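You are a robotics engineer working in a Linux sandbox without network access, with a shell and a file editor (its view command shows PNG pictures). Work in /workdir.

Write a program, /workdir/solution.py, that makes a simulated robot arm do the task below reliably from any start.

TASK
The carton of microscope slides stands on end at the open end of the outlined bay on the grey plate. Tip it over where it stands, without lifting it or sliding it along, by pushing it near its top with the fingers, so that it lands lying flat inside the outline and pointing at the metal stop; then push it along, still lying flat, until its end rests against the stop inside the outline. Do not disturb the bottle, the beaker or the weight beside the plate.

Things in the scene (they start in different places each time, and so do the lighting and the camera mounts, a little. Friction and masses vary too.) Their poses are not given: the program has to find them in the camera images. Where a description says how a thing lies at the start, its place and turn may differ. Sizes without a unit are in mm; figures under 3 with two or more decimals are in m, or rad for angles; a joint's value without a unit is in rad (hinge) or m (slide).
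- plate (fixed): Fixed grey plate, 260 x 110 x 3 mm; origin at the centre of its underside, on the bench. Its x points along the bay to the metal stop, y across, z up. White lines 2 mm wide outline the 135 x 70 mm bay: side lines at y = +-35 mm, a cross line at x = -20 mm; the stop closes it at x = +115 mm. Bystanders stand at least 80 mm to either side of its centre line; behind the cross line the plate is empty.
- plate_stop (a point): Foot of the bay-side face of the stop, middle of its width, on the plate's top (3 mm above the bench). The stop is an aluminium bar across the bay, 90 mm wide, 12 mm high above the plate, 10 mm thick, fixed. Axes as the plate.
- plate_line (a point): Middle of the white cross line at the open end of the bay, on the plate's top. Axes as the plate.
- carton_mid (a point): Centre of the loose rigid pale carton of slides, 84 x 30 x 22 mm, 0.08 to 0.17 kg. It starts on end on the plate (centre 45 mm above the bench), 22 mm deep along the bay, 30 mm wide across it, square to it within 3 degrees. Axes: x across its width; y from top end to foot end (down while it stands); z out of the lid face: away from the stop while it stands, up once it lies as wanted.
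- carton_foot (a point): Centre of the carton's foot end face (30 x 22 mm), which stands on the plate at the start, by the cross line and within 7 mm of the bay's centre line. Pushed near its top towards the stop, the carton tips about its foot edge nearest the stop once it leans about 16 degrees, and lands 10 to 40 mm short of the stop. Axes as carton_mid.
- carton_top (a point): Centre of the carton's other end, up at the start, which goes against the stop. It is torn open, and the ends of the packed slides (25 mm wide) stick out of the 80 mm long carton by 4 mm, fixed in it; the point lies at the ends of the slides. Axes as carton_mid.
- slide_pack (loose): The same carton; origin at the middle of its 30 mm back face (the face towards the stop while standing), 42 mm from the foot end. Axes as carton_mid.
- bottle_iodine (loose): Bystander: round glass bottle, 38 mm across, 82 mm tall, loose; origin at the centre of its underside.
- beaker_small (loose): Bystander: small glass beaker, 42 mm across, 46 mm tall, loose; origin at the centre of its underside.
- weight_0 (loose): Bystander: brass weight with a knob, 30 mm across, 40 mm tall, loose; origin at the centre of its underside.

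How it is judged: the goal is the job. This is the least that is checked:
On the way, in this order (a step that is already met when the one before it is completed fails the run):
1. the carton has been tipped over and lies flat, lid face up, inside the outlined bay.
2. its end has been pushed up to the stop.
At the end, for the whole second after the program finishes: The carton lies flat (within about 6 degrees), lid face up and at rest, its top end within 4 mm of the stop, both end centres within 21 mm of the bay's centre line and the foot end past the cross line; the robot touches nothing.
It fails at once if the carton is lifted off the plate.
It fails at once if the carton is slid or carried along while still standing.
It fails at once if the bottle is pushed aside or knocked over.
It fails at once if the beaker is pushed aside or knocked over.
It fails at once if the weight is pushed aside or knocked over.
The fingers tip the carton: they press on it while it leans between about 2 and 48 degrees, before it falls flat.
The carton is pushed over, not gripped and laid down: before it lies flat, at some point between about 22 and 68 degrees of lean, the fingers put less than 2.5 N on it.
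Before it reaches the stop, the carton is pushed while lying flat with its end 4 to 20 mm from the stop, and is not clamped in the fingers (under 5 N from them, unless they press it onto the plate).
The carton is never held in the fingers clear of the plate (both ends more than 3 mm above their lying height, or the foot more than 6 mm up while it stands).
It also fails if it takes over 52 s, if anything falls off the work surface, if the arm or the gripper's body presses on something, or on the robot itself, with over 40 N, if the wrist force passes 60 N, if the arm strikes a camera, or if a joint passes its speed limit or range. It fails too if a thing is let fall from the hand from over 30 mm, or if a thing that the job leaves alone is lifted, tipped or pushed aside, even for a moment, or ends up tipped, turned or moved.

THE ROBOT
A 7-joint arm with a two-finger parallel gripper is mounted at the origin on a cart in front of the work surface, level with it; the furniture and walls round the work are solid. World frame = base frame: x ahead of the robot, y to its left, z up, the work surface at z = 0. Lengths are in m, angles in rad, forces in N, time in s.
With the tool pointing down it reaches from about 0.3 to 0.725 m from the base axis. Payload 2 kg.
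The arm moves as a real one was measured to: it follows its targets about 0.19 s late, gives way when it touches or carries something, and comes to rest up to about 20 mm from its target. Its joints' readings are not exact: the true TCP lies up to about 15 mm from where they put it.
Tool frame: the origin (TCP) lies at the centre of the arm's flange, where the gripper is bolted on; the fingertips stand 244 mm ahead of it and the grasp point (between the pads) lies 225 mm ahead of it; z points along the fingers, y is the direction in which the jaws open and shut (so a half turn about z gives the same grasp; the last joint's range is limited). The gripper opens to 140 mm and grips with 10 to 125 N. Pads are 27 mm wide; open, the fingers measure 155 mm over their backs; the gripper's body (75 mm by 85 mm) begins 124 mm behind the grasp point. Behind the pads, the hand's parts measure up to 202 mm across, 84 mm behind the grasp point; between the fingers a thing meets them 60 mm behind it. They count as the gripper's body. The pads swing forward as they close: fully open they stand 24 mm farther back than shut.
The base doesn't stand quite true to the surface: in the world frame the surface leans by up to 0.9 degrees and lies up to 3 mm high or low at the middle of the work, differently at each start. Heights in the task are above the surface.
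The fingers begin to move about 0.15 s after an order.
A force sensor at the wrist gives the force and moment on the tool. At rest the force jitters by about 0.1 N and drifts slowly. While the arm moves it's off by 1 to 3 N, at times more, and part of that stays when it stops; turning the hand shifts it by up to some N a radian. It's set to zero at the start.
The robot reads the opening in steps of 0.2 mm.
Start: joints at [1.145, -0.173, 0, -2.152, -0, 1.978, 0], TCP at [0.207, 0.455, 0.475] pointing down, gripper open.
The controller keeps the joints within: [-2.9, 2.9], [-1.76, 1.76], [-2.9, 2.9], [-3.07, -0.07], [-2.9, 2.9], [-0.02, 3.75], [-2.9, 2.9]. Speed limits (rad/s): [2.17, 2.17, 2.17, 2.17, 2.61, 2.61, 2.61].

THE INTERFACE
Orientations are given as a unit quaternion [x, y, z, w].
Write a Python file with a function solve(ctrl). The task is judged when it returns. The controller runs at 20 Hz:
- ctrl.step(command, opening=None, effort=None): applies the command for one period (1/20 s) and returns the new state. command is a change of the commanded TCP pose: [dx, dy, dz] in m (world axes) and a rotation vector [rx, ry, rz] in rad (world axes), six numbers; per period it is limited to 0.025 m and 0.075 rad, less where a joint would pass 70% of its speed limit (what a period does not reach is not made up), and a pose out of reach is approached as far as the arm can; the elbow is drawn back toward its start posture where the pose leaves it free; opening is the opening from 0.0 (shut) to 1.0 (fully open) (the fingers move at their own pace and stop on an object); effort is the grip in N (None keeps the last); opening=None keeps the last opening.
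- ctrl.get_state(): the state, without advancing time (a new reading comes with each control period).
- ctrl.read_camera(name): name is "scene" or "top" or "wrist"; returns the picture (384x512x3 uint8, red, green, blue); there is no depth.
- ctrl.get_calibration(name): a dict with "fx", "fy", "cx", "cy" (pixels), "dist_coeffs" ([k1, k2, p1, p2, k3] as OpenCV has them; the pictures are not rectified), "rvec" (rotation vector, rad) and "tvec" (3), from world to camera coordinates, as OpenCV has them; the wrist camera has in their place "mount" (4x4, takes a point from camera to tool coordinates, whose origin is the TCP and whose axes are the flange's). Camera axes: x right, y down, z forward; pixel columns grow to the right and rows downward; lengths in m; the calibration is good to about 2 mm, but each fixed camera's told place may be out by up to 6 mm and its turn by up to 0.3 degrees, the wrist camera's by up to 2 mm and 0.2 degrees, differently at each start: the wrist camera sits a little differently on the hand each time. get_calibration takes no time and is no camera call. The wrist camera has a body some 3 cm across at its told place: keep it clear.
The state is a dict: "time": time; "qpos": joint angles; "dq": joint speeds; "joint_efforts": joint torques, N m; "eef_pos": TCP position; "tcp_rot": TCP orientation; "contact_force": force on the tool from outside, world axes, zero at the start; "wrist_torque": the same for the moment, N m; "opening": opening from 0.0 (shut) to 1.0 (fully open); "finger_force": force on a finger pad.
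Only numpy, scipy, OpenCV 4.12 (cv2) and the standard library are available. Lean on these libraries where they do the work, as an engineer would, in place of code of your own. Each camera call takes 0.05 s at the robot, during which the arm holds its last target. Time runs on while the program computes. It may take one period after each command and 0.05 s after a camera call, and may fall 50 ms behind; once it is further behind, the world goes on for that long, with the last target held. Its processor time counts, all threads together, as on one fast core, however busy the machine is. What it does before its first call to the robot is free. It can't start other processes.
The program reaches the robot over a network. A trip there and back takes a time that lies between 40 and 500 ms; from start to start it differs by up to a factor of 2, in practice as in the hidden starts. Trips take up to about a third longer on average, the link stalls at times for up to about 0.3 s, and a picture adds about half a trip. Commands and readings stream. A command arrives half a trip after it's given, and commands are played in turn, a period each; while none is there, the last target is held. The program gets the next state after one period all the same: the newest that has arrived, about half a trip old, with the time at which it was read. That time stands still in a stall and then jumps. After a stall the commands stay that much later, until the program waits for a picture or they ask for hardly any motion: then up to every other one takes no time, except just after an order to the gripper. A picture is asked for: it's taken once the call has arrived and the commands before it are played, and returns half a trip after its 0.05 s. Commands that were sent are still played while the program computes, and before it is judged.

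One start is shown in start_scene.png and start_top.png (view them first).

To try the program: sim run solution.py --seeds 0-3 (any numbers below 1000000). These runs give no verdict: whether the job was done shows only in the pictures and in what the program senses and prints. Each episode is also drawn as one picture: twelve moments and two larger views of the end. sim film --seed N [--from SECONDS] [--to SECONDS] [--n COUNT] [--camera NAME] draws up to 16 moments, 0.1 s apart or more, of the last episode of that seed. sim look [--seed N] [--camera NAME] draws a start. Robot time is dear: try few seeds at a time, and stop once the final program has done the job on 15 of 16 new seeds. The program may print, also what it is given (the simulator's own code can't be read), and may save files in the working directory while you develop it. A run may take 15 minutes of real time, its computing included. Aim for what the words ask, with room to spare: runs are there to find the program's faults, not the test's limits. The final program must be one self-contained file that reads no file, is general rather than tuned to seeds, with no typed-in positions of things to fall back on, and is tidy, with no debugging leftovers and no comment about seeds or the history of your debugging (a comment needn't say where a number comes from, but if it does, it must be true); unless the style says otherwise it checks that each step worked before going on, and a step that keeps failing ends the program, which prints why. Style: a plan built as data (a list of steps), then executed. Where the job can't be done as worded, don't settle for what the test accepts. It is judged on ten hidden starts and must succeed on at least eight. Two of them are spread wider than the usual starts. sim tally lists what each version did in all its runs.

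View /workdir/start_scene.png

View /workdir/start_top.png

```bash
cd /workdir; ls -la; sim --help; sim run --help; sim look --help; sim film --help; nproc; python3 -c "import cv2,scipy,numpy;print(cv2.__version__,scipy.__version__,numpy.__version__)"
```

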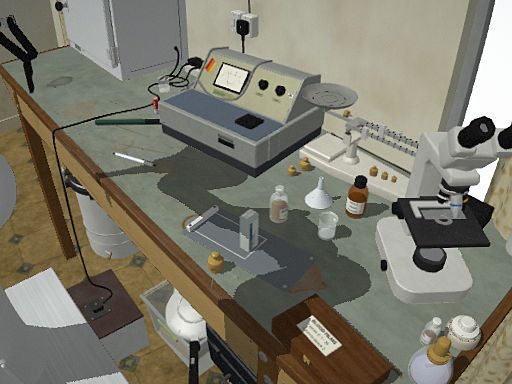

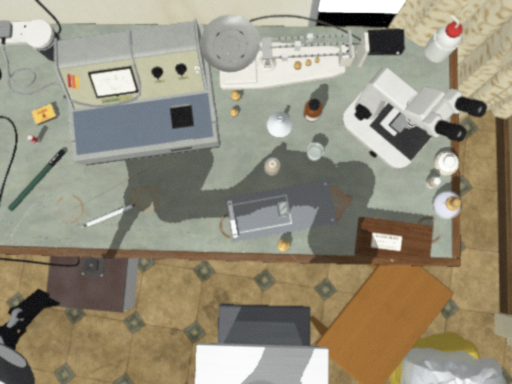

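```text
total 644
drwxr-xr-x  3 agent agent   4096 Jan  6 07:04 .
drwxr-xr-x 23 root  root    4096 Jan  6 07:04 ..
drwxr-xr-x  2 agent agent   4096 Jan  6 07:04 pics
-rw-r--r--  1 agent agent 347496 Jan  1  1970 start_scene.png
-rw-r--r--  1 agent agent 298110 Jan  1  1970 start_top.png
usage: sim [-h] {run,look,film,tally} ...

positional arguments:
  {run,look,film,tally}

options:
  -h, --help            show this help message and exit
usage: sim run [-h] [--seeds SEEDS] [--film] program

positional arguments:
  program

options:
  -h, --help     show this help message and exit
  --seeds SEEDS
  --film
usage: sim look [-h] [--seed SEED] [--camera CAMERA]

options:
  -h, --help       show this help message and exit
  --seed SEED
  --camera CAMERA
usage: sim film [-h] [--seed SEED] [--from START] [--to STOP] [--n N]
                [--camera CAMERA]

options:
  -h, --help       show this help message and exit
  --seed SEED
  --from START
  --to STOP
  --n N
  --camera CAMERA
4
4.12.0 1.16.1 2.3.5
```

```bash
cd /workdir; for s in 0 1 2 3 4 5; do for c in top scene; do sim look --seed $s --camera $c; done; done; sim look --seed 0 --camera wrist; ls pics
```

```text
picture: /workdir/pics/look_1.png
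picture: /workdir/pics/look_2.png
picture: /workdir/pics/look_3.png
picture: /workdir/pics/look_4.png
picture: /workdir/pics/look_5.png
picture: /workdir/pics/look_6.png
picture: /workdir/pics/look_7.png
picture: /workdir/pics/look_8.png
picture: /workdir/pics/look_9.png
picture: /workdir/pics/look_10.png
picture: /workdir/pics/look_11.png
picture: /workdir/pics/look_12.png
picture: /workdir/pics/look_13.png
look_1.png
look_10.png
look_11.png
look_12.png
look_13.png
look_2.png
look_3.png
look_4.png
look_5.png
look_6.png
look_7.png
look_8.png
look_9.png
```

```bash
cd /workdir; python3 -c "
import cv2,numpy as np
I=[cv2.imread(f'pics/look_{i}.png') for i in range(1,14)]
print([i.shape for i in I])
cv2.imwrite('m1.png',np.vstack([np.hstack(I[0:6:2]),np.hstack(I[6:12:2])]))
cv2.imwrite('m2.png',np.vstack([np.hstack(I[1:6:2]),np.hstack(I[7:12:2])]))
"
```

View /workdir/m1.png

View /workdir/m2.png

View /workdir/pics/look_13.png

```text
[(384, 512, 3), (384, 512, 3), (384, 512, 3), (384, 512, 3), (384, 512, 3), (384, 512, 3), (384, 512, 3), (384, 512, 3), (384, 512, 3), (384, 512, 3), (384, 512, 3), (384, 512, 3), (384, 512, 3)]
```

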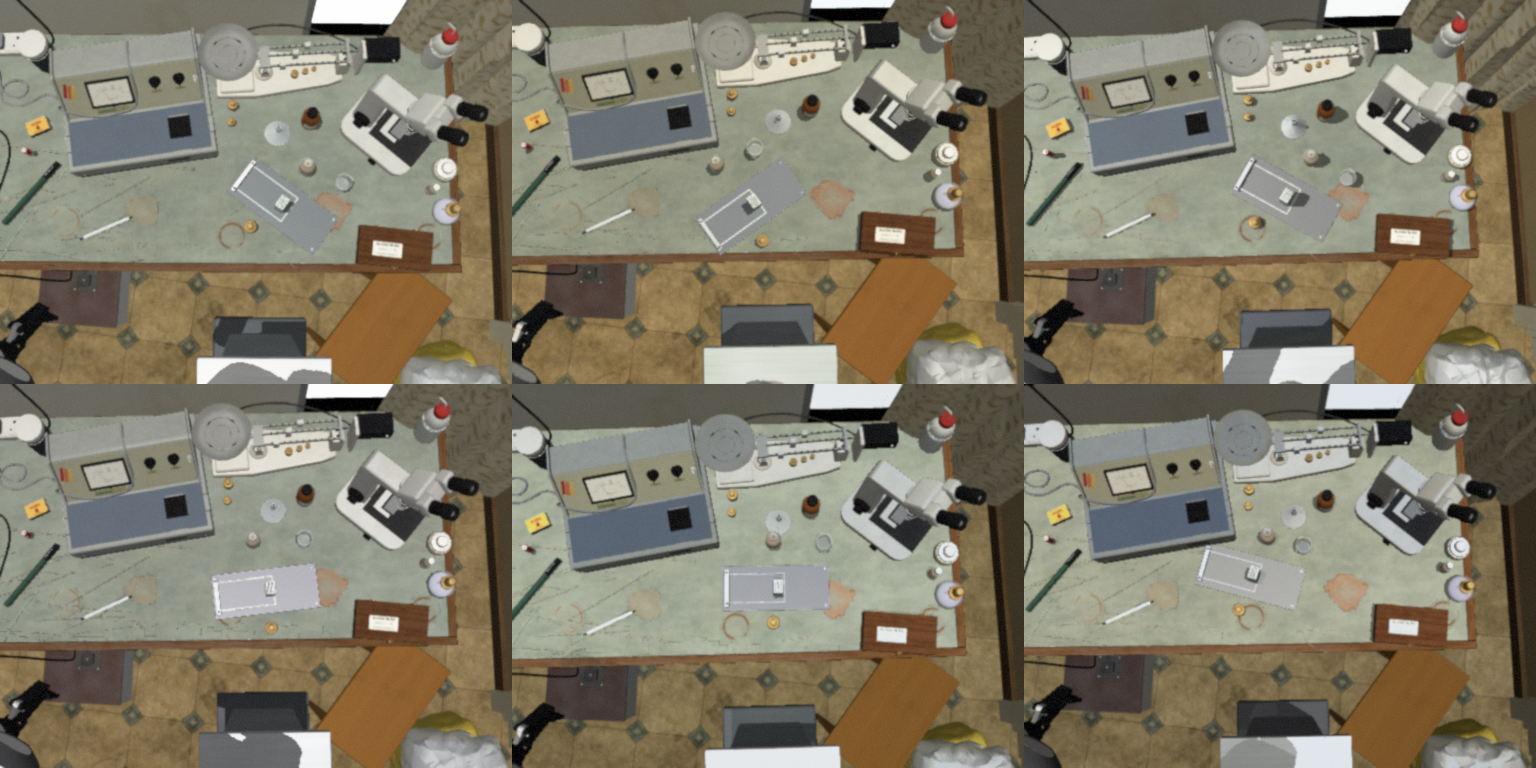

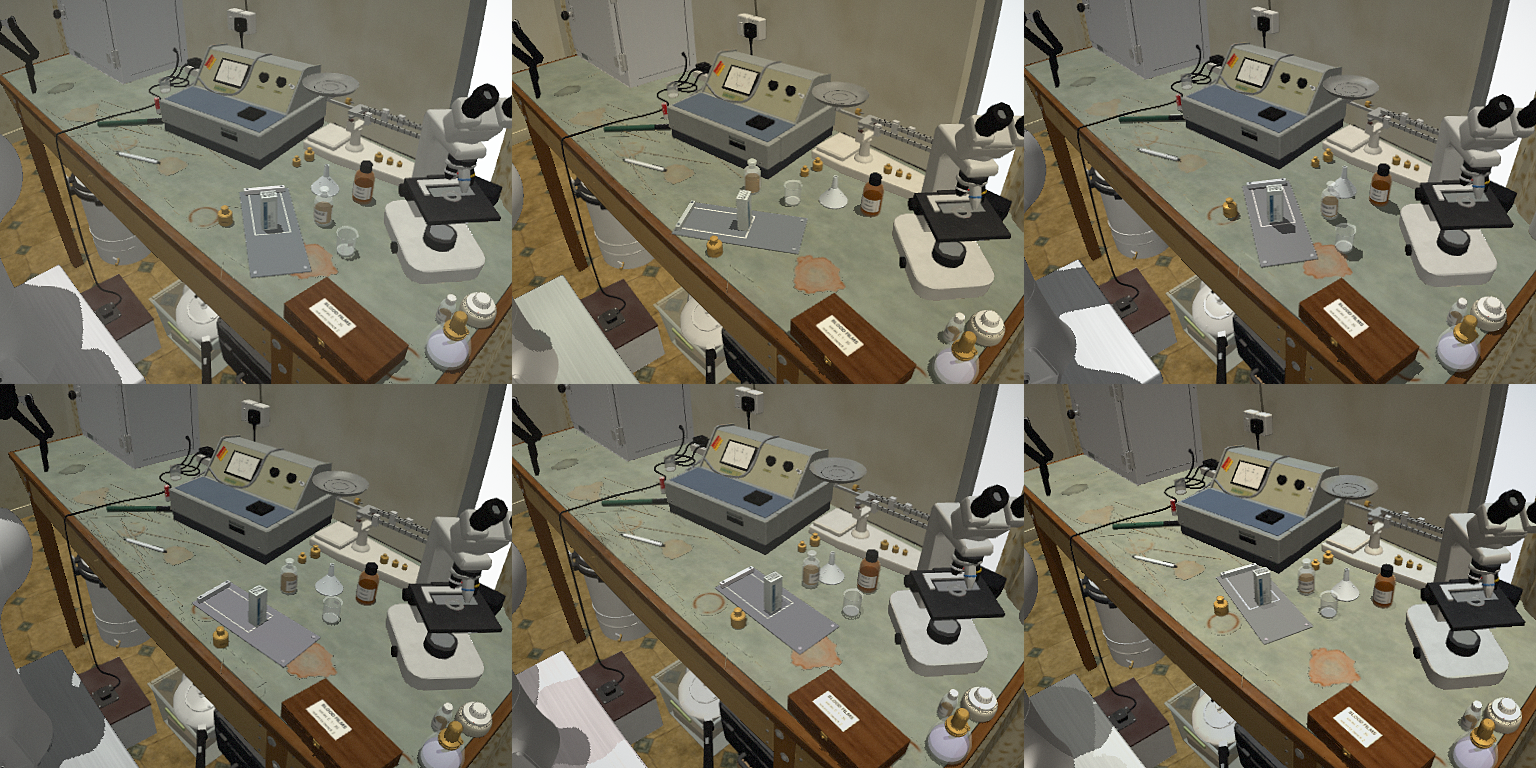

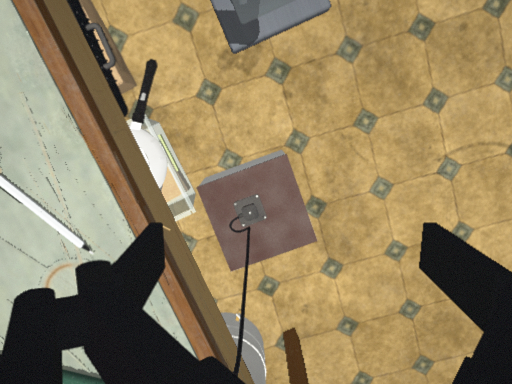

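```bash
cd /workdir; mkdir -p d; cat > probe.py <<'E'
import numpy as np, cv2, pickle
def solve(ctrl):
    np.set_printoptions(precision=4,suppress=True)
    out={}
    for n in ('scene','top','wrist'):
        c=ctrl.get_calibration(n); print(n,c); out[n]=(c,ctrl.read_camera(n)); print(ctrl.get_state()['time'])
    print(ctrl.get_state())
    for i in range(40):
        s=ctrl.step([0]*6,opening=0.0,effort=40)
        if i%4==0: print(s['time'],s['opening'],s['finger_force'],s['contact_force'],s['eef_pos'])
    out['closed']=ctrl.read_camera('wrist')
    cv2.imwrite('/workdir/d/closed.png',out['closed'][:,:,::-1])
    pickle.dump(out,open('/workdir/d/probe.pkl','wb'))
E
sim run probe.py --seeds 0
```

```text
seed 0: ran (3.81 s)
  peaks (forces smoothed over 0.04 s; joint_speed as a share of its limit): {'wrist_N': 0.29, 'joint_speed': 0.0}
  printed:
    scene {'fx': 444.7946930997958, 'fy': 444.7946930997958, 'cx': 260.0524089899478, 'cy': 186.57460954206823, 'dist_coeffs': array([-0.1588,  0.    ,  0.    ,  0.    ,  0.    ]), 'rvec': array([ 2.0459, -0.8214,  0.3854]), 'tvec': array([-0.3859,  0.2791,  0.6428])}
    0.1
    top {'fx': 566.6373985432916, 'fy': 566.6373985432916, 'cx': 254.2056621689274, 'cy': 187.23512139312498, 'dist_coeffs': array([-0.0521,  0.    ,  0.    ,  0.    ,  0.    ]), 'rvec': array([ 2.1497, -2.145 ,  0.1406]), 'tvec': array([0.0244, 0.5574, 1.321 ])}
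    0.225
    wrist {'fx': 385.38105249393016, 'fy': 385.38105249393016, 'cx': 256.5784944406257, 'cy': 191.6755067052098, 'dist_coeffs': array([0.0206, 0.    , 0.    , 0.    , 0.    ]), 'mount': array([[-0.0005,  0.9744,  0.2249, -0.0747],
           [-1.    , -0.0004, -0.0006,  0.019 ],
           [-0.0005, -0.2249,  0.9744,  0.0209],
           [ 0.    ,  0.    ,  0.    ,  1.    ]])}
    0.35
    {'time': 0.35, 'qpos': array([ 1.145 , -0.1706, -0.    , -2.1526,  0.    ,  1.9784, -0.    ]), 'dq': array([ 0.0003,  0.0004,  0.0011, -0.0021, -0.0009,  0.0012, -0.0004]), 'joint_efforts': array([ -0.0989, -26.4574,  -0.3177,  24.1632,   0.6375,   2.6323,
            -0.1003]), 'eef_pos': array([0.2066, 0.4556, 0.4733]), 'tcp_rot': array([ 0.8405,  0.5417, -0.0015,  0.001 ]), 'contact_force': array([0.0594, 0.1264, 0.0943]), 'wrist_torque': array([-0.0076, -0.0023,  0.0055]), 'finger_force': 0.0, 'opening': 0.9999428571428571}
    0.4083 0.9999428571428571 0.0 [-0.1761 -0.1529  0.0711] [0.2066 0.4556 0.4733]
    0.6 0.9299142857142856 0.0 [ 0.015  -0.064  -0.3205] [0.2066 0.4556 0.4733]
    0.8083 0.5569714285714286 0.0 [ 0.1187 -0.1417 -0.0889] [0.2066 0.4556 0.4733]
    1.0083 0.20031428571428572 0.0 [ 0.1251 -0.0421 -0.1425] [0.2066 0.4556 0.4733]
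    1.2 0.0 0.0 [ 0.1658  0.0669 -0.0881] [0.2066 0.4556 0.4733]
    1.4 0.0 0.0 [ 0.1708  0.0117 -0.055 ] [0.2066 0.4556 0.4733]
    1.6 0.0 0.0 [ 0.0464  0.1273 -0.1726] [0.2066 0.4556 0.4733]
    1.8 0.0 0.0 [ 0.2267 -0.0262  0.029 ] [0.2066 0.4556 0.4733]
    2.0 0.0 0.0 [ 0.1483 -0.1532  0.1555] [0.2066 0.4556 0.4733]
    2.2083 0.0 0.0 [-0.0614  0.0948  0.0174] [0.2066 0.4556 0.4733]
seed 0 drawn, picture: /workdir/pics/film_1_0.png
1 run
```

View /workdir/d/closed.png

View /workdir/pics/film_1_0.png

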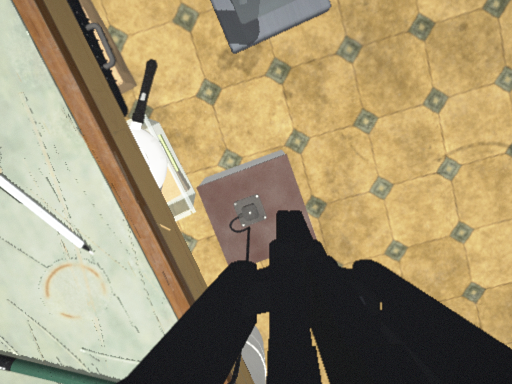

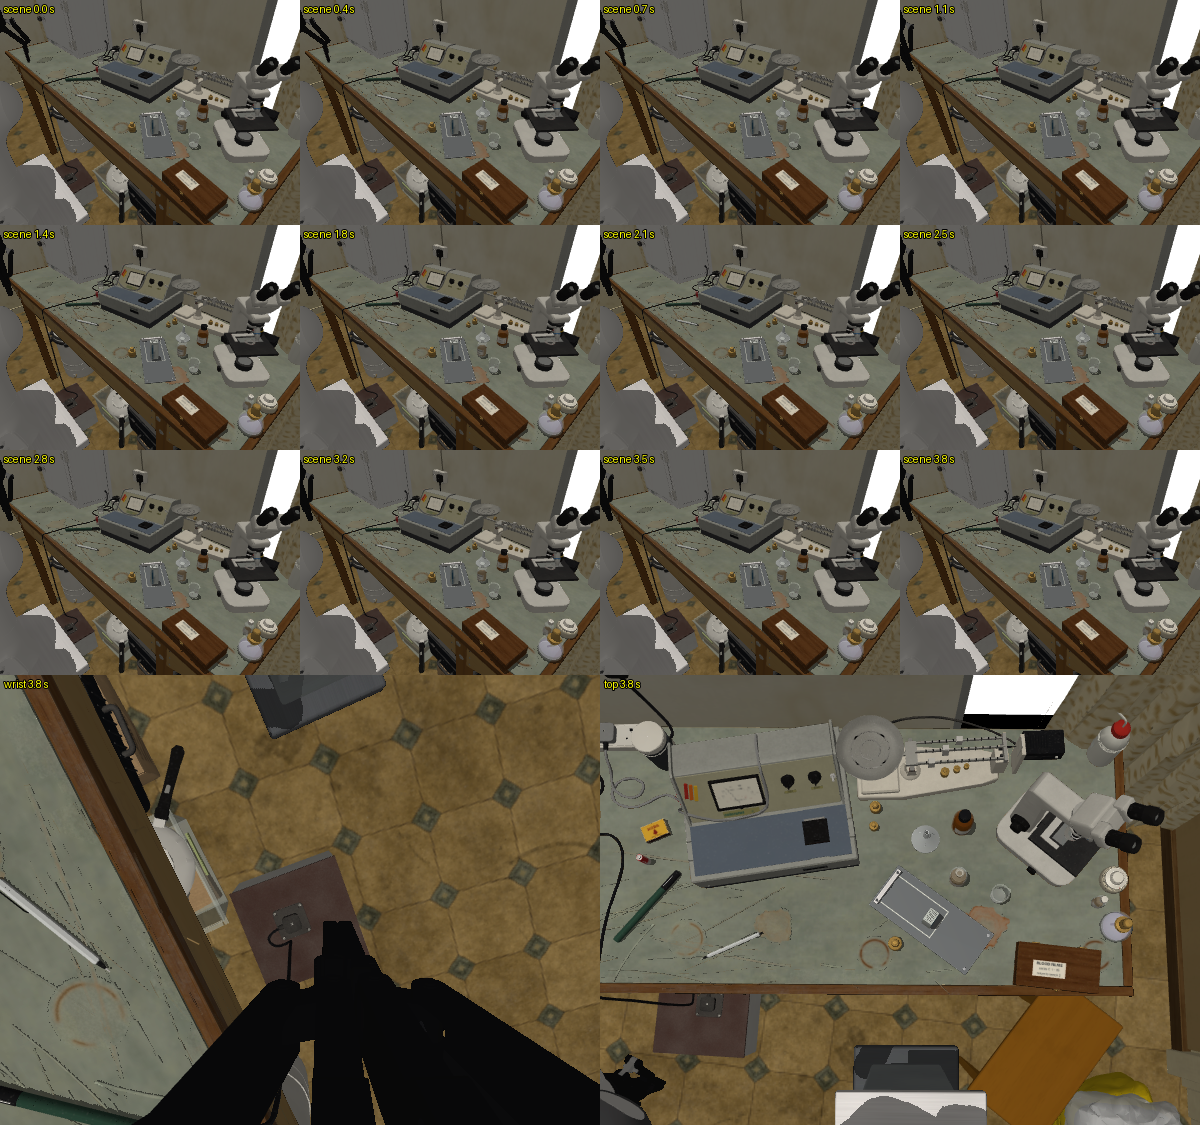

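```bash
cd /workdir; for s in $(seq 100 139); do p=$(sim look --seed $s --camera top | awk '{print $2}'); mv $p d/top_$s.png; done; cp start_top.png d/top_99.png
cat > coarse.py <<'E'
import numpy as np, cv2, pickle, glob, time
from scipy.spatial.transform import Rotation as Rot
cal=pickle.load(open('d/probe.pkl','rb'))['top'][0]
K=np.array([[cal['fx'],0,cal['cx']],[0,cal['fy'],cal['cy']],[0,0,1]])
def rect(img,x0=.25,x1=.8,y0=-.4,y1=.4,r=.002):
    X,Y=np.meshgrid(np.arange(x0,x1,r),np.arange(y0,y1,r))
    P=np.stack([X,Y,0*X+.003],-1).reshape(-1,3)
    uv=cv2.projectPoints(P,cal['rvec'],cal['tvec'],K,cal['dist_coeffs'])[0].reshape(*X.shape,2).astype('f4')
    return cv2.remap(img,uv,None,cv2.INTER_CUBIC)
T=[cv2.resize(rect(cv2.imread(f),.33,.7,-.25,.2),None,fx=1.3,fy=1.3) for f in sorted(glob.glob('d/top_*.png'))[:24]]
cv2.imwrite('m1.png',np.vstack([np.hstack(T[i:i+6]) for i in range(0,24,6)]))
E
python3 coarse.py
```

View /workdir/m1.png

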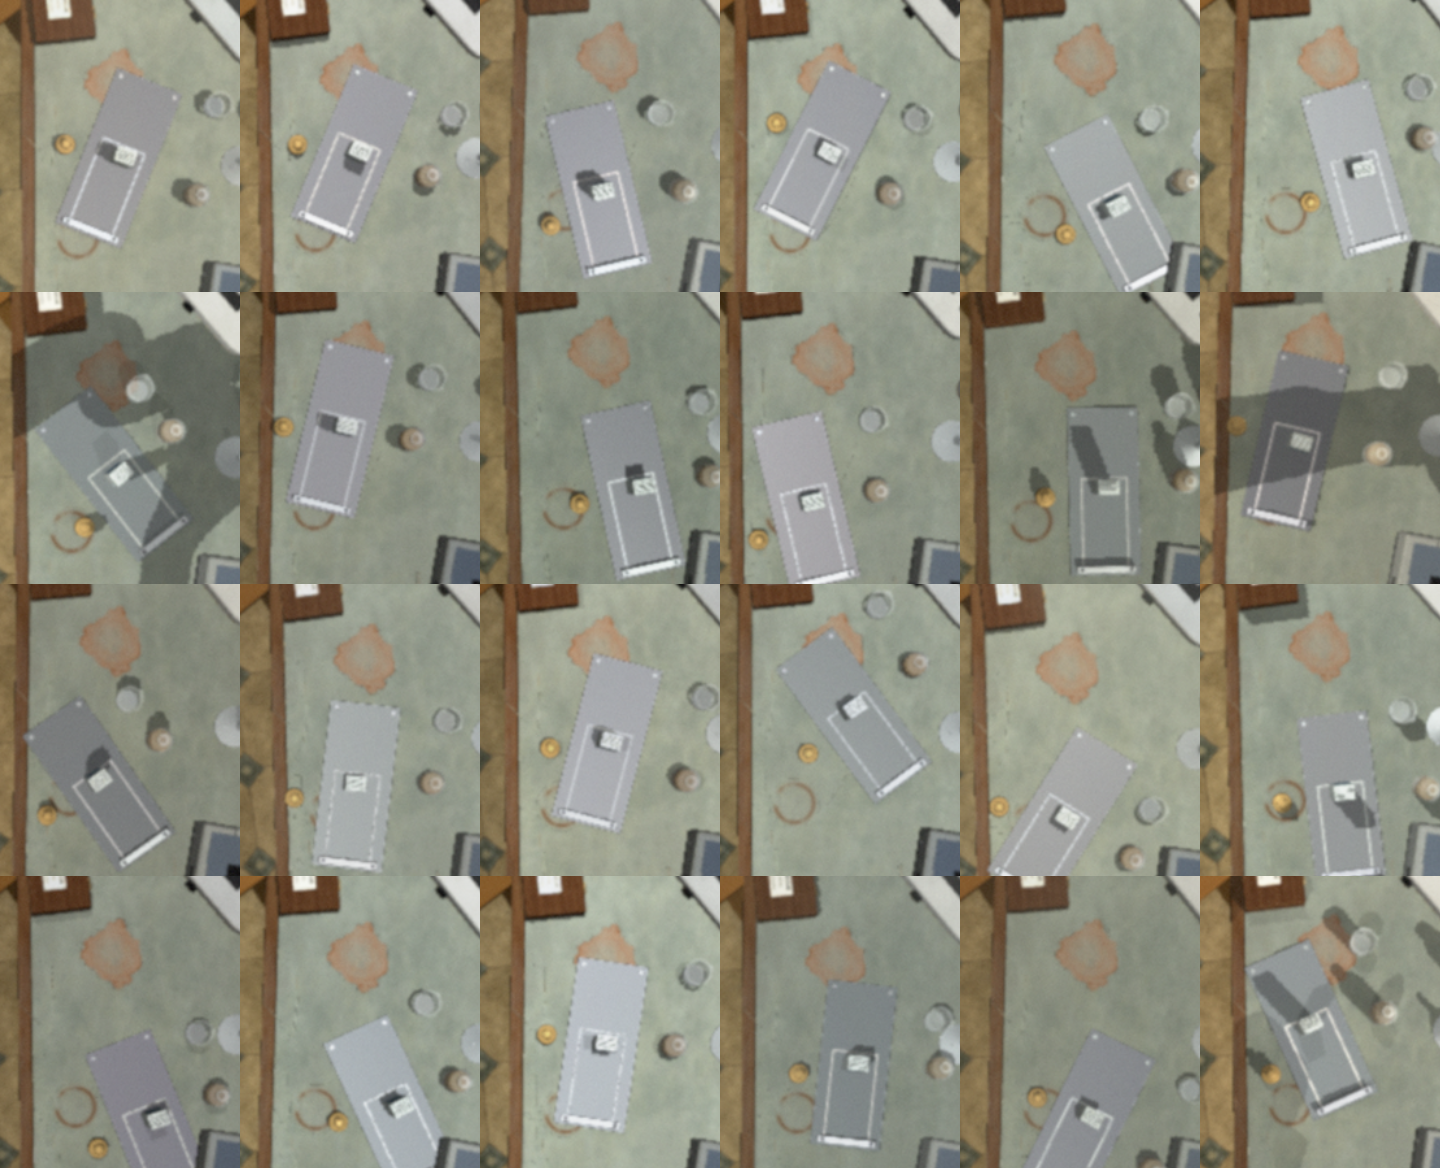

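```bash
cd /workdir; cat > coarse.py <<'E'
import numpy as np, cv2, pickle, glob, time
cv2.setNumThreads(1)
cal=pickle.load(open('d/probe.pkl','rb'))['top'][0]
K=np.array([[cal['fx'],0,cal['cx']],[0,cal['fy'],cal['cy']],[0,0,1]])
r=.0025;x0,x1,y0,y1=.15,.9,-.5,.5
def rect(img):
    X,Y=np.meshgrid(np.arange(x0,x1,r),np.arange(y0,y1,r))
    P=np.stack([X,Y,0*X+.003],-1).reshape(-1,3)
    uv=cv2.projectPoints(P,cal['rvec'],cal['tvec'],K,cal['dist_coeffs'])[0].reshape(*X.shape,2).astype('f4')
    return cv2.remap(img,uv,None,cv2.INTER_LINEAR)
def feats(rgb):
    L=np.log(rgb.astype('f4')+8)
    g=L.mean(2)
    ridge=np.tanh(cv2.morphologyEx(g,cv2.MORPH_TOPHAT,np.ones((4,4),'u1')[:3,:3] if 0 else np.ones((5,5),'u1'))/0.12)
    tint=L[...,2]-L[...,1]
    tint=np.clip(cv2.GaussianBlur(tint-np.median(tint),(0,0),1),0,0.12)/0.12
    return ridge,tint
def templates(yaw):
    n=62; u,v=np.meshgrid(np.arange(-n,n+1)*r,np.arange(-n,n+1)*r)
    x=np.cos(yaw)*u+np.sin(yaw)*v; y=np.abs(-np.sin(yaw)*u+np.cos(yaw)*v)
    g=lambda d,s=.002:np.exp(-.5*(d/s)**2)
    line=np.maximum.reduce([g(y-.035)*((x>-.02)&(x<.115)),g(x+.02)*(y<.035),g(x-.12,.004)*(y<.045)])
    plate=(np.abs(x)<.128)&(y<.053)
    inner=plate&~((np.abs(x+.005)<.03)&(y<.025))
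    rim=(np.abs(x)<.14)&(y<.068)&~plate
    a=(line-line[inner].mean())*inner
    a/=(a*line).sum()
    return a.astype('f4'),(plate/plate.sum()-rim/rim.sum()).astype('f4')
Y=np.radians(np.arange(0,360,3)); TT=[templates(y) for y in Y]
out=[]
for f in sorted(glob.glob('d/top_*.png')):
    im=cv2.imread(f); R=rect(im[...,::-1].copy()); t=time.time()
    a,b=feats(R); res=[]
    for y,(ta,tb) in zip(Y,TT):
        A=cv2.matchTemplate(a,ta,cv2.TM_CCORR);B=cv2.matchTemplate(b,tb,cv2.TM_CCORR)
        S=A+.5*B; _,m,_,l=cv2.minMaxLoc(S); res.append((m,y,x0+(l[0]+62)*r,y0+(l[1]+62)*r,A[l[1],l[0]],B[l[1],l[0]]))
    res=np.array(res); bst=res[res[:,0].argmax()]
    far=np.abs((res[:,1]-bst[1]+np.pi)%(2*np.pi)-np.pi)>.3
    print(f,np.round([bst[0],np.degrees(bst[1]),*bst[2:]],3),'2nd',res[far,0].max().round(3),round(time.time()-t,2))
E
python3 coarse.py
```

```text
d/top_100.png [ 1.332e+00  1.110e+02  5.120e-01 -1.000e-02  9.250e-01  8.130e-01] 2nd 0.953 0.3
d/top_101.png [ 1.324e+00  1.110e+02  5.050e-01 -1.800e-02  9.170e-01  8.140e-01] 2nd 0.94 0.26
d/top_102.png [1.317e+00 7.800e+01 5.120e-01 4.200e-02 9.330e-01 7.670e-01] 2nd 0.858 0.28
d/top_103.png [ 1.323e+00  1.170e+02  4.880e-01 -2.000e-02  9.030e-01  8.400e-01] 2nd 0.864 0.26
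d/top_104.png [ 1.231 63.     0.568  0.068  0.942  0.577] 2nd 0.846 0.28
d/top_105.png [1.192e+00 7.500e+01 5.700e-01 1.000e-02 8.130e-01 7.600e-01] 2nd 0.738 0.28
d/top_106.png [1.248e+00 5.100e+01 5.050e-01 3.000e-02 9.440e-01 6.080e-01] 2nd 0.83 0.28
d/top_107.png [ 1.197e+00  1.050e+02  4.850e-01 -4.000e-02  7.900e-01  8.120e-01] 2nd 0.788 0.27
d/top_108.png [1.347e+00 7.800e+01 5.650e-01 5.500e-02 9.690e-01 7.570e-01] 2nd 0.853 0.24
d/top_109.png [1.205e+00 7.800e+01 4.620e-01 7.500e-02 8.360e-01 7.370e-01] 2nd 0.788 0.26
d/top_110.png [1.179e+00 9.000e+01 5.520e-01 5.700e-02 8.680e-01 6.220e-01] 2nd 0.815 0.27
d/top_111.png [ 1.403e+00  1.020e+02  4.730e-01 -2.000e-02  1.016e+00  7.750e-01] 2nd 1.1 0.27
d/top_112.png [ 1.402 54.     0.483  0.057  1.017  0.771] 2nd 0.879 0.27
d/top_113.png [9.08e-01 9.60e+01 5.07e-01 6.00e-02 5.83e-01 6.49e-01] 2nd 0.704 0.26
d/top_114.png [ 1.16e+00  1.05e+02  5.25e-01 -5.00e-03  7.43e-01  8.32e-01] 2nd 0.749 0.27
d/top_115.png [ 1.242e+00  5.400e+01  5.380e-01 -4.700e-02  9.040e-01  6.770e-01] 2nd 0.811 0.26
d/top_116.png [1.272e+00 1.230e+02 4.880e-01 1.100e-01 9.050e-01 7.330e-01] 2nd 0.838 0.25
d/top_117.png [1.255e+00 8.400e+01 5.480e-01 7.500e-02 9.010e-01 7.080e-01] 2nd 0.861 0.25
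d/top_118.png [ 1.141 69.     0.56   0.125  0.792  0.696] 2nd 0.717 0.25
d/top_119.png [ 1.112 66.     0.562  0.103  0.78   0.664] 2nd 0.707 0.28
d/top_120.png [9.44e-01 9.90e+01 5.15e-01 1.00e-02 5.29e-01 8.31e-01] 2nd 0.774 0.27
d/top_121.png [1.266e+00 9.600e+01 5.350e-01 4.000e-02 9.290e-01 6.750e-01] 2nd 0.854 0.26
d/top_122.png [  1.359 117.      0.522   0.128   0.994   0.731] 2nd 0.938 0.27
d/top_123.png [ 1.367e+00  6.600e+01  5.020e-01 -1.300e-02  1.000e+00  7.350e-01] 2nd 0.96 0.27
d/top_124.png [ 1.132e+00  8.100e+01  5.000e-01 -1.800e-02  7.840e-01  6.960e-01] 2nd 0.76 0.26
d/top_125.png [ 1.306e+00  5.400e+01  5.250e-01 -3.000e-02  9.030e-01  8.060e-01] 2nd 0.86 0.26
d/top_126.png [  1.289 126.      0.493   0.135   0.918   0.742] 2nd 0.835 0.24
d/top_127.png [1.365e+00 1.200e+02 5.070e-01 3.000e-03 9.730e-01 7.840e-01] 2nd 0.945 0.26
d/top_128.png [1.362e+00 8.400e+01 5.050e-01 6.200e-02 9.840e-01 7.560e-01] 2nd 1.0 0.25
d/top_129.png [ 1.411e+00  1.050e+02  4.900e-01 -2.200e-02  1.026e+00  7.690e-01] 2nd 1.047 0.25
d/top_130.png [1.173e+00 8.400e+01 5.420e-01 8.000e-03 8.030e-01 7.400e-01] 2nd 0.756 0.26
d/top_131.png [1.325e+00 6.300e+01 5.580e-01 5.700e-02 9.310e-01 7.880e-01] 2nd 0.771 0.27
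d/top_132.png [1.467e+00 1.170e+02 5.020e-01 1.130e-01 1.064e+00 8.060e-01] 2nd 1.101 0.27
d/top_133.png [1.371e+00 1.080e+02 4.830e-01 8.300e-02 9.690e-01 8.030e-01] 2nd 1.024 0.27
d/top_134.png [ 1.278e+00  8.100e+01  4.550e-01 -5.500e-02  9.200e-01  7.160e-01] 2nd 0.974 0.26
d/top_135.png [  1.417 105.      0.505   0.113   1.014   0.807] 2nd 1.061 0.28
d/top_136.png [1.00e+00 7.80e+01 5.05e-01 2.50e-02 5.87e-01 8.25e-01] 2nd 0.736 0.26
d/top_137.png [ 1.316e+00  1.170e+02  5.220e-01 -5.200e-02  9.390e-01  7.540e-01] 2nd 0.89 0.27
d/top_138.png [1.423e+00 1.230e+02 4.800e-01 6.000e-02 1.027e+00 7.910e-01] 2nd 1.041 0.26
d/top_139.png [ 1.397 57.     0.48   0.113  0.992  0.809] 2nd 0.971 0.26
d/top_99.png [ 1.292e+00  9.900e+01  5.050e-01 -3.700e-02  9.260e-01  7.330e-01] 2nd 0.874 0.26
```

```bash
cd /workdir; cat > probe2.py <<'E'
import numpy as np, cv2, pickle, time, os
from scipy.spatial.transform import Rotation as Rot
src=open('/workdir/coarse.py').read().split("out=[]")[0].replace("cal=pickle.load(open('d/probe.pkl','rb'))['top'][0]","")
def solve(ctrl):
    np.set_printoptions(precision=4,suppress=True,linewidth=150)
    G={'cal':ctrl.get_calibration('top')}; exec(src,G)
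    a,b=G['feats'](G['rect'](ctrl.read_camera('top'))); res=[]
    for y,(ta,tb) in zip(G['Y'],G['TT']):
        S=cv2.matchTemplate(a,ta,cv2.TM_CCORR)+.5*cv2.matchTemplate(b,tb,cv2.TM_CCORR)
        _,m,_,l=cv2.minMaxLoc(S); res.append((m,y,.15+(l[0]+62)*.0025,-.5+(l[1]+62)*.0025))
    m,yaw,px,py=max(res); print(m,yaw,px,py)
    Rp=Rot.from_euler('z',yaw); o=np.array([px,py,.003])
    s=ctrl.get_state(); p=s['eef_pos'].copy(); R=Rot.from_quat(s['tcp_rot'])
    log=[];pics=[]
    Rt=Rp*Rot.from_euler('y',-10,degrees=True)*Rot.from_matrix(np.diag([-1.,1,-1]))
    def go(tip,T,hold,first=False):
        nonlocal p,R
        p1=o+Rp.apply(tip)-Rt.apply([0,0,.244]); p0=p.copy(); R0=R
        d=(Rt*R0.inv()).as_rotvec()
        if first and d[2]>0: d=d-2*np.pi*d/np.linalg.norm(d)
        n=int(T*20)
        for i in range(n+hold):
            u=min(1,(i+1)/n); u=u*u*(3-2*u)
            pn=p0+(p1-p0)*u; Rn=Rot.from_rotvec(d*u)*R0
            s=ctrl.step(np.r_[pn-p,(Rn*R.inv()).as_rotvec()],opening=0.0,effort=20); p,R=pn,Rn
            log.append((p.copy(),R.as_quat(),s))
        im=ctrl.read_camera('wrist'); s=ctrl.get_state(); pics.append((im,s))
        print(s['time'],s['eef_pos']-p,(Rot.from_quat(s['tcp_rot'])*R.inv()).as_rotvec(),s['contact_force'],s['qpos'])
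    go([-.04,0,.2],3.6,12,True)
    go([-.04,0,.135],1,15)
    go([-.09,0,.135],1,15)
    go([-.09,0,.075],1,15)
    go([-.085,0,.075],.5,15)
    go([-.080,0,.075],.5,15)
    go([-.080,0.005,.075],.5,15)
    go([-.080,0.005,.07],.5,15)
    go([-.080,0.005,.035],1,15)
    k=len([f for f in os.listdir('/workdir/d') if f.startswith('p2_')])
    pickle.dump(dict(log=log,pics=pics,cal=ctrl.get_calibration('wrist'),plate=(px,py,yaw)),open(f'/workdir/d/p2_{int(px*1e4)}_{int(np.degrees(yaw))}.pkl','wb'))
E
sim run probe2.py --seeds 106,113,110; python3 -c "
import pickle,glob,cv2,numpy as np
rows=[]
for f in sorted(glob.glob('d/p2_*')):
    D=pickle.load(open(f,'rb')); rows.append(np.hstack([D['pics'][i][0][...,::-1] for i in (1,3,8)]))
cv2.imwrite('m1.png',np.vstack(rows))"
```

View /workdir/m1.png

```text
seed 106: ran (20.02 s, 0.33 s of it while the program computed)
  peaks (forces smoothed over 0.04 s; joint_speed as a share of its limit): {'wrist_N': 0.92, 'joint_speed': 0.3}
  printed:
    1.2342814207077026 0.9424777960769379 0.5075 -0.010000000000000009
    5.0333 [-0.0064  0.     -0.0034] [-0.0071  0.013   0.0265] [-0.0684 -2.4583  0.1162] [ 0.0273 -0.2908 -0.1998 -2.3737  0.1097  2.1482  1.95  ]
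    6.9667 [ 0.0001  0.0013 -0.0001] [-0.0097  0.0251 -0.0094] [-0.0379 -2.193  -0.1152] [-0.0288 -0.1898 -0.1405 -2.4421  0.1557  2.3043  1.9408]
    8.9083 [ 0.0061 -0.0003 -0.0045] [-0.0095  0.0219 -0.0116] [-0.2683 -2.4806 -0.1261] [-0.1273 -0.2232 -0.1436 -2.4863  0.1564  2.3043  1.8411]
    10.9333 [0.0001 0.0015 0.    ] [-0.0055  0.0248 -0.0084] [ 0.1567 -2.6236  0.2142] [-0.153  -0.1366 -0.1112 -2.5586  0.2144  2.453   1.7818]
    12.45 [-0.0015  0.0016  0.0004] [-0.0055  0.0223 -0.0034] [ 0.0815 -2.5127 -0.0384] [-0.1663 -0.1366 -0.0877 -2.5586  0.2208  2.4551  1.7815]
    13.8833 [-0.0032  0.0016  0.0005] [-0.0055  0.0201  0.0024] [ 0.2862 -2.4102  0.2511] [-0.1711 -0.1362 -0.0731 -2.5586  0.2254  2.4575  1.7815]
    15.3167 [0.0011 0.0004 0.0002] [-0.0051  0.0207  0.0051] [ 0.2641 -2.4224  0.1413] [-0.1738 -0.1362 -0.0665 -2.5593  0.2271  2.4575  1.7815]
    16.7417 [-0.      0.0009  0.0014] [-0.0045  0.0215  0.0014] [ 0.0611 -2.4766  0.1124] [-0.1748 -0.1313 -0.064  -2.5658  0.2316  2.4683  1.7815]
    18.6917 [0.0001 0.0012 0.0008] [-0.0046  0.0238 -0.0081] [-0.3672 -2.105   0.2226] [-0.175  -0.0481 -0.0541 -2.5847  0.2742  2.5669  1.7511]
seed 113: ran (19.82 s, 0.33 s of it while the program computed)
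  peaks (forces smoothed over 0.04 s; joint_speed as a share of its limit): {'wrist_N': 0.84, 'joint_speed': 0.2}
  printed:
    0.8918077349662781 1.7278759594743862 0.48750000000000004 0.04500000000000004
    5.0083 [-0.0062 -0.0006 -0.003 ] [-0.0098  0.0043  0.0263] [-0.2689 -2.0307 -0.003 ] [ 0.1769 -0.1529 -0.2617 -2.2052  0.1311  2.005   1.2487]
    6.8917 [ 0.0002  0.0012 -0.    ] [-0.0184  0.02   -0.0095] [-0.9179 -1.87    0.3367] [ 0.0768 -0.061  -0.1603 -2.2711  0.1673  2.1459  1.2465]
    8.8167 [-0.0058  0.0023 -0.0021] [-0.0192  0.0072 -0.012 ] [-0.6708 -1.6972  0.2144] [-0.0465 -0.0365 -0.1316 -2.248   0.1677  2.1459  1.1527]
    10.7333 [ 0.0005  0.0012 -0.0002] [-0.0162  0.021  -0.0088] [-0.3934 -1.9071  0.0675] [-0.1002  0.0721 -0.0744 -2.2763  0.1974  2.2649  1.1172]
    12.1333 [ 0.0019  0.0005 -0.0004] [-0.0144  0.0201 -0.0011] [-0.9344 -2.0561 -0.0855] [-0.1178  0.0721 -0.0485 -2.277   0.1978  2.2662  1.1172]
    13.7583 [ 0.0027 -0.0001 -0.0015] [-0.013   0.0197  0.0062] [-0.427  -1.7499  0.1476] [-0.1253  0.0721 -0.0323 -2.2803  0.199   2.2699  1.1172]
    15.15 [ 0.0053 -0.0003 -0.0045] [-0.0126  0.0236  0.0031] [-0.5166 -2.0084  0.1209] [-0.1333  0.0721 -0.0268 -2.2885  0.199   2.2742  1.1172]
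    16.5667 [ 0.0035  0.0001 -0.0025] [-0.0137  0.0217  0.0018] [-0.6241 -1.8884  0.021 ] [-0.1376  0.0721 -0.0218 -2.2979  0.1996  2.2859  1.1172]
    18.4917 [0.0004 0.0012 0.0006] [-0.0161  0.0202 -0.0083] [-0.7853 -2.0097  0.1668] [-0.1442  0.1232 -0.0096 -2.3295  0.2145  2.3713  1.1099]
seed 110: ran (19.8 s, 0.38 s of it while the program computed)
  peaks (forces smoothed over 0.04 s; joint_speed as a share of its limit): {'wrist_N': 0.6, 'joint_speed': 0.21}
  printed:
    1.1486150026321411 1.5707963267948966 0.545 0.03749999999999998
    5.0167 [-0.0058 -0.0004 -0.0037] [-0.0142  0.0007  0.0259] [-3.1218  1.6201  0.2794] [ 0.1629 -0.0199 -0.264  -2.0654  0.1707  2.0191  1.3677]
    6.95 [ 0.0004  0.0008 -0.0008] [-0.0173  0.0202 -0.0019] [-2.7594  2.0789  0.473 ] [ 0.0477  0.0653 -0.1444 -2.1246  0.1958  2.1453  1.3677]
    8.8583 [-0.0056  0.0023 -0.002 ] [-0.0137  0.0095 -0.0128] [-2.951   1.7018  0.1437] [-0.0774  0.0671 -0.1082 -2.1245  0.1957  2.1453  1.2886]
    10.7917 [ 0.0006  0.0012 -0.0006] [-0.0162  0.0221 -0.0093] [-2.846   1.6695  0.2227] [-0.1304  0.1692 -0.05   -2.1515  0.2089  2.2609  1.264 ]
    12.2917 [ 0.0016  0.0006 -0.0005] [-0.0126  0.0199 -0.0014] [-2.7686  1.6097  0.1197] [-0.1467  0.1692 -0.0254 -2.1515  0.2089  2.2625  1.264 ]
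    13.7 [ 0.002  0.    -0.001] [-0.0108  0.0185  0.0063] [-2.8095  1.5013  0.1763] [-0.1534  0.1692 -0.0103 -2.1533  0.2089  2.2655  1.264 ]
    15.1417 [ 0.0048 -0.0003 -0.0042] [-0.01    0.0216  0.0044] [-2.635   1.8094  0.3276] [-0.1604  0.1692 -0.0042 -2.162   0.2089  2.2711  1.264 ]
    16.5417 [ 0.0031  0.     -0.0023] [-0.0111  0.0203  0.0034] [-2.7604  2.2757  0.2418] [-0.1642  0.1692  0.0004 -2.1715  0.2089  2.2824  1.264 ]
    18.4583 [0.0004 0.0011 0.0002] [-0.0172  0.0213 -0.0068] [-3.2638  1.8279  0.2112] [-0.1709  0.2185  0.0123 -2.2008  0.2137  2.3628  1.264 ]
seed 106 drawn, picture: /workdir/pics/film_4_106.png
seed 110 drawn, picture: /workdir/pics/film_4_110.png
seed 113 drawn, picture: /workdir/pics/film_4_113.png
3 run
```

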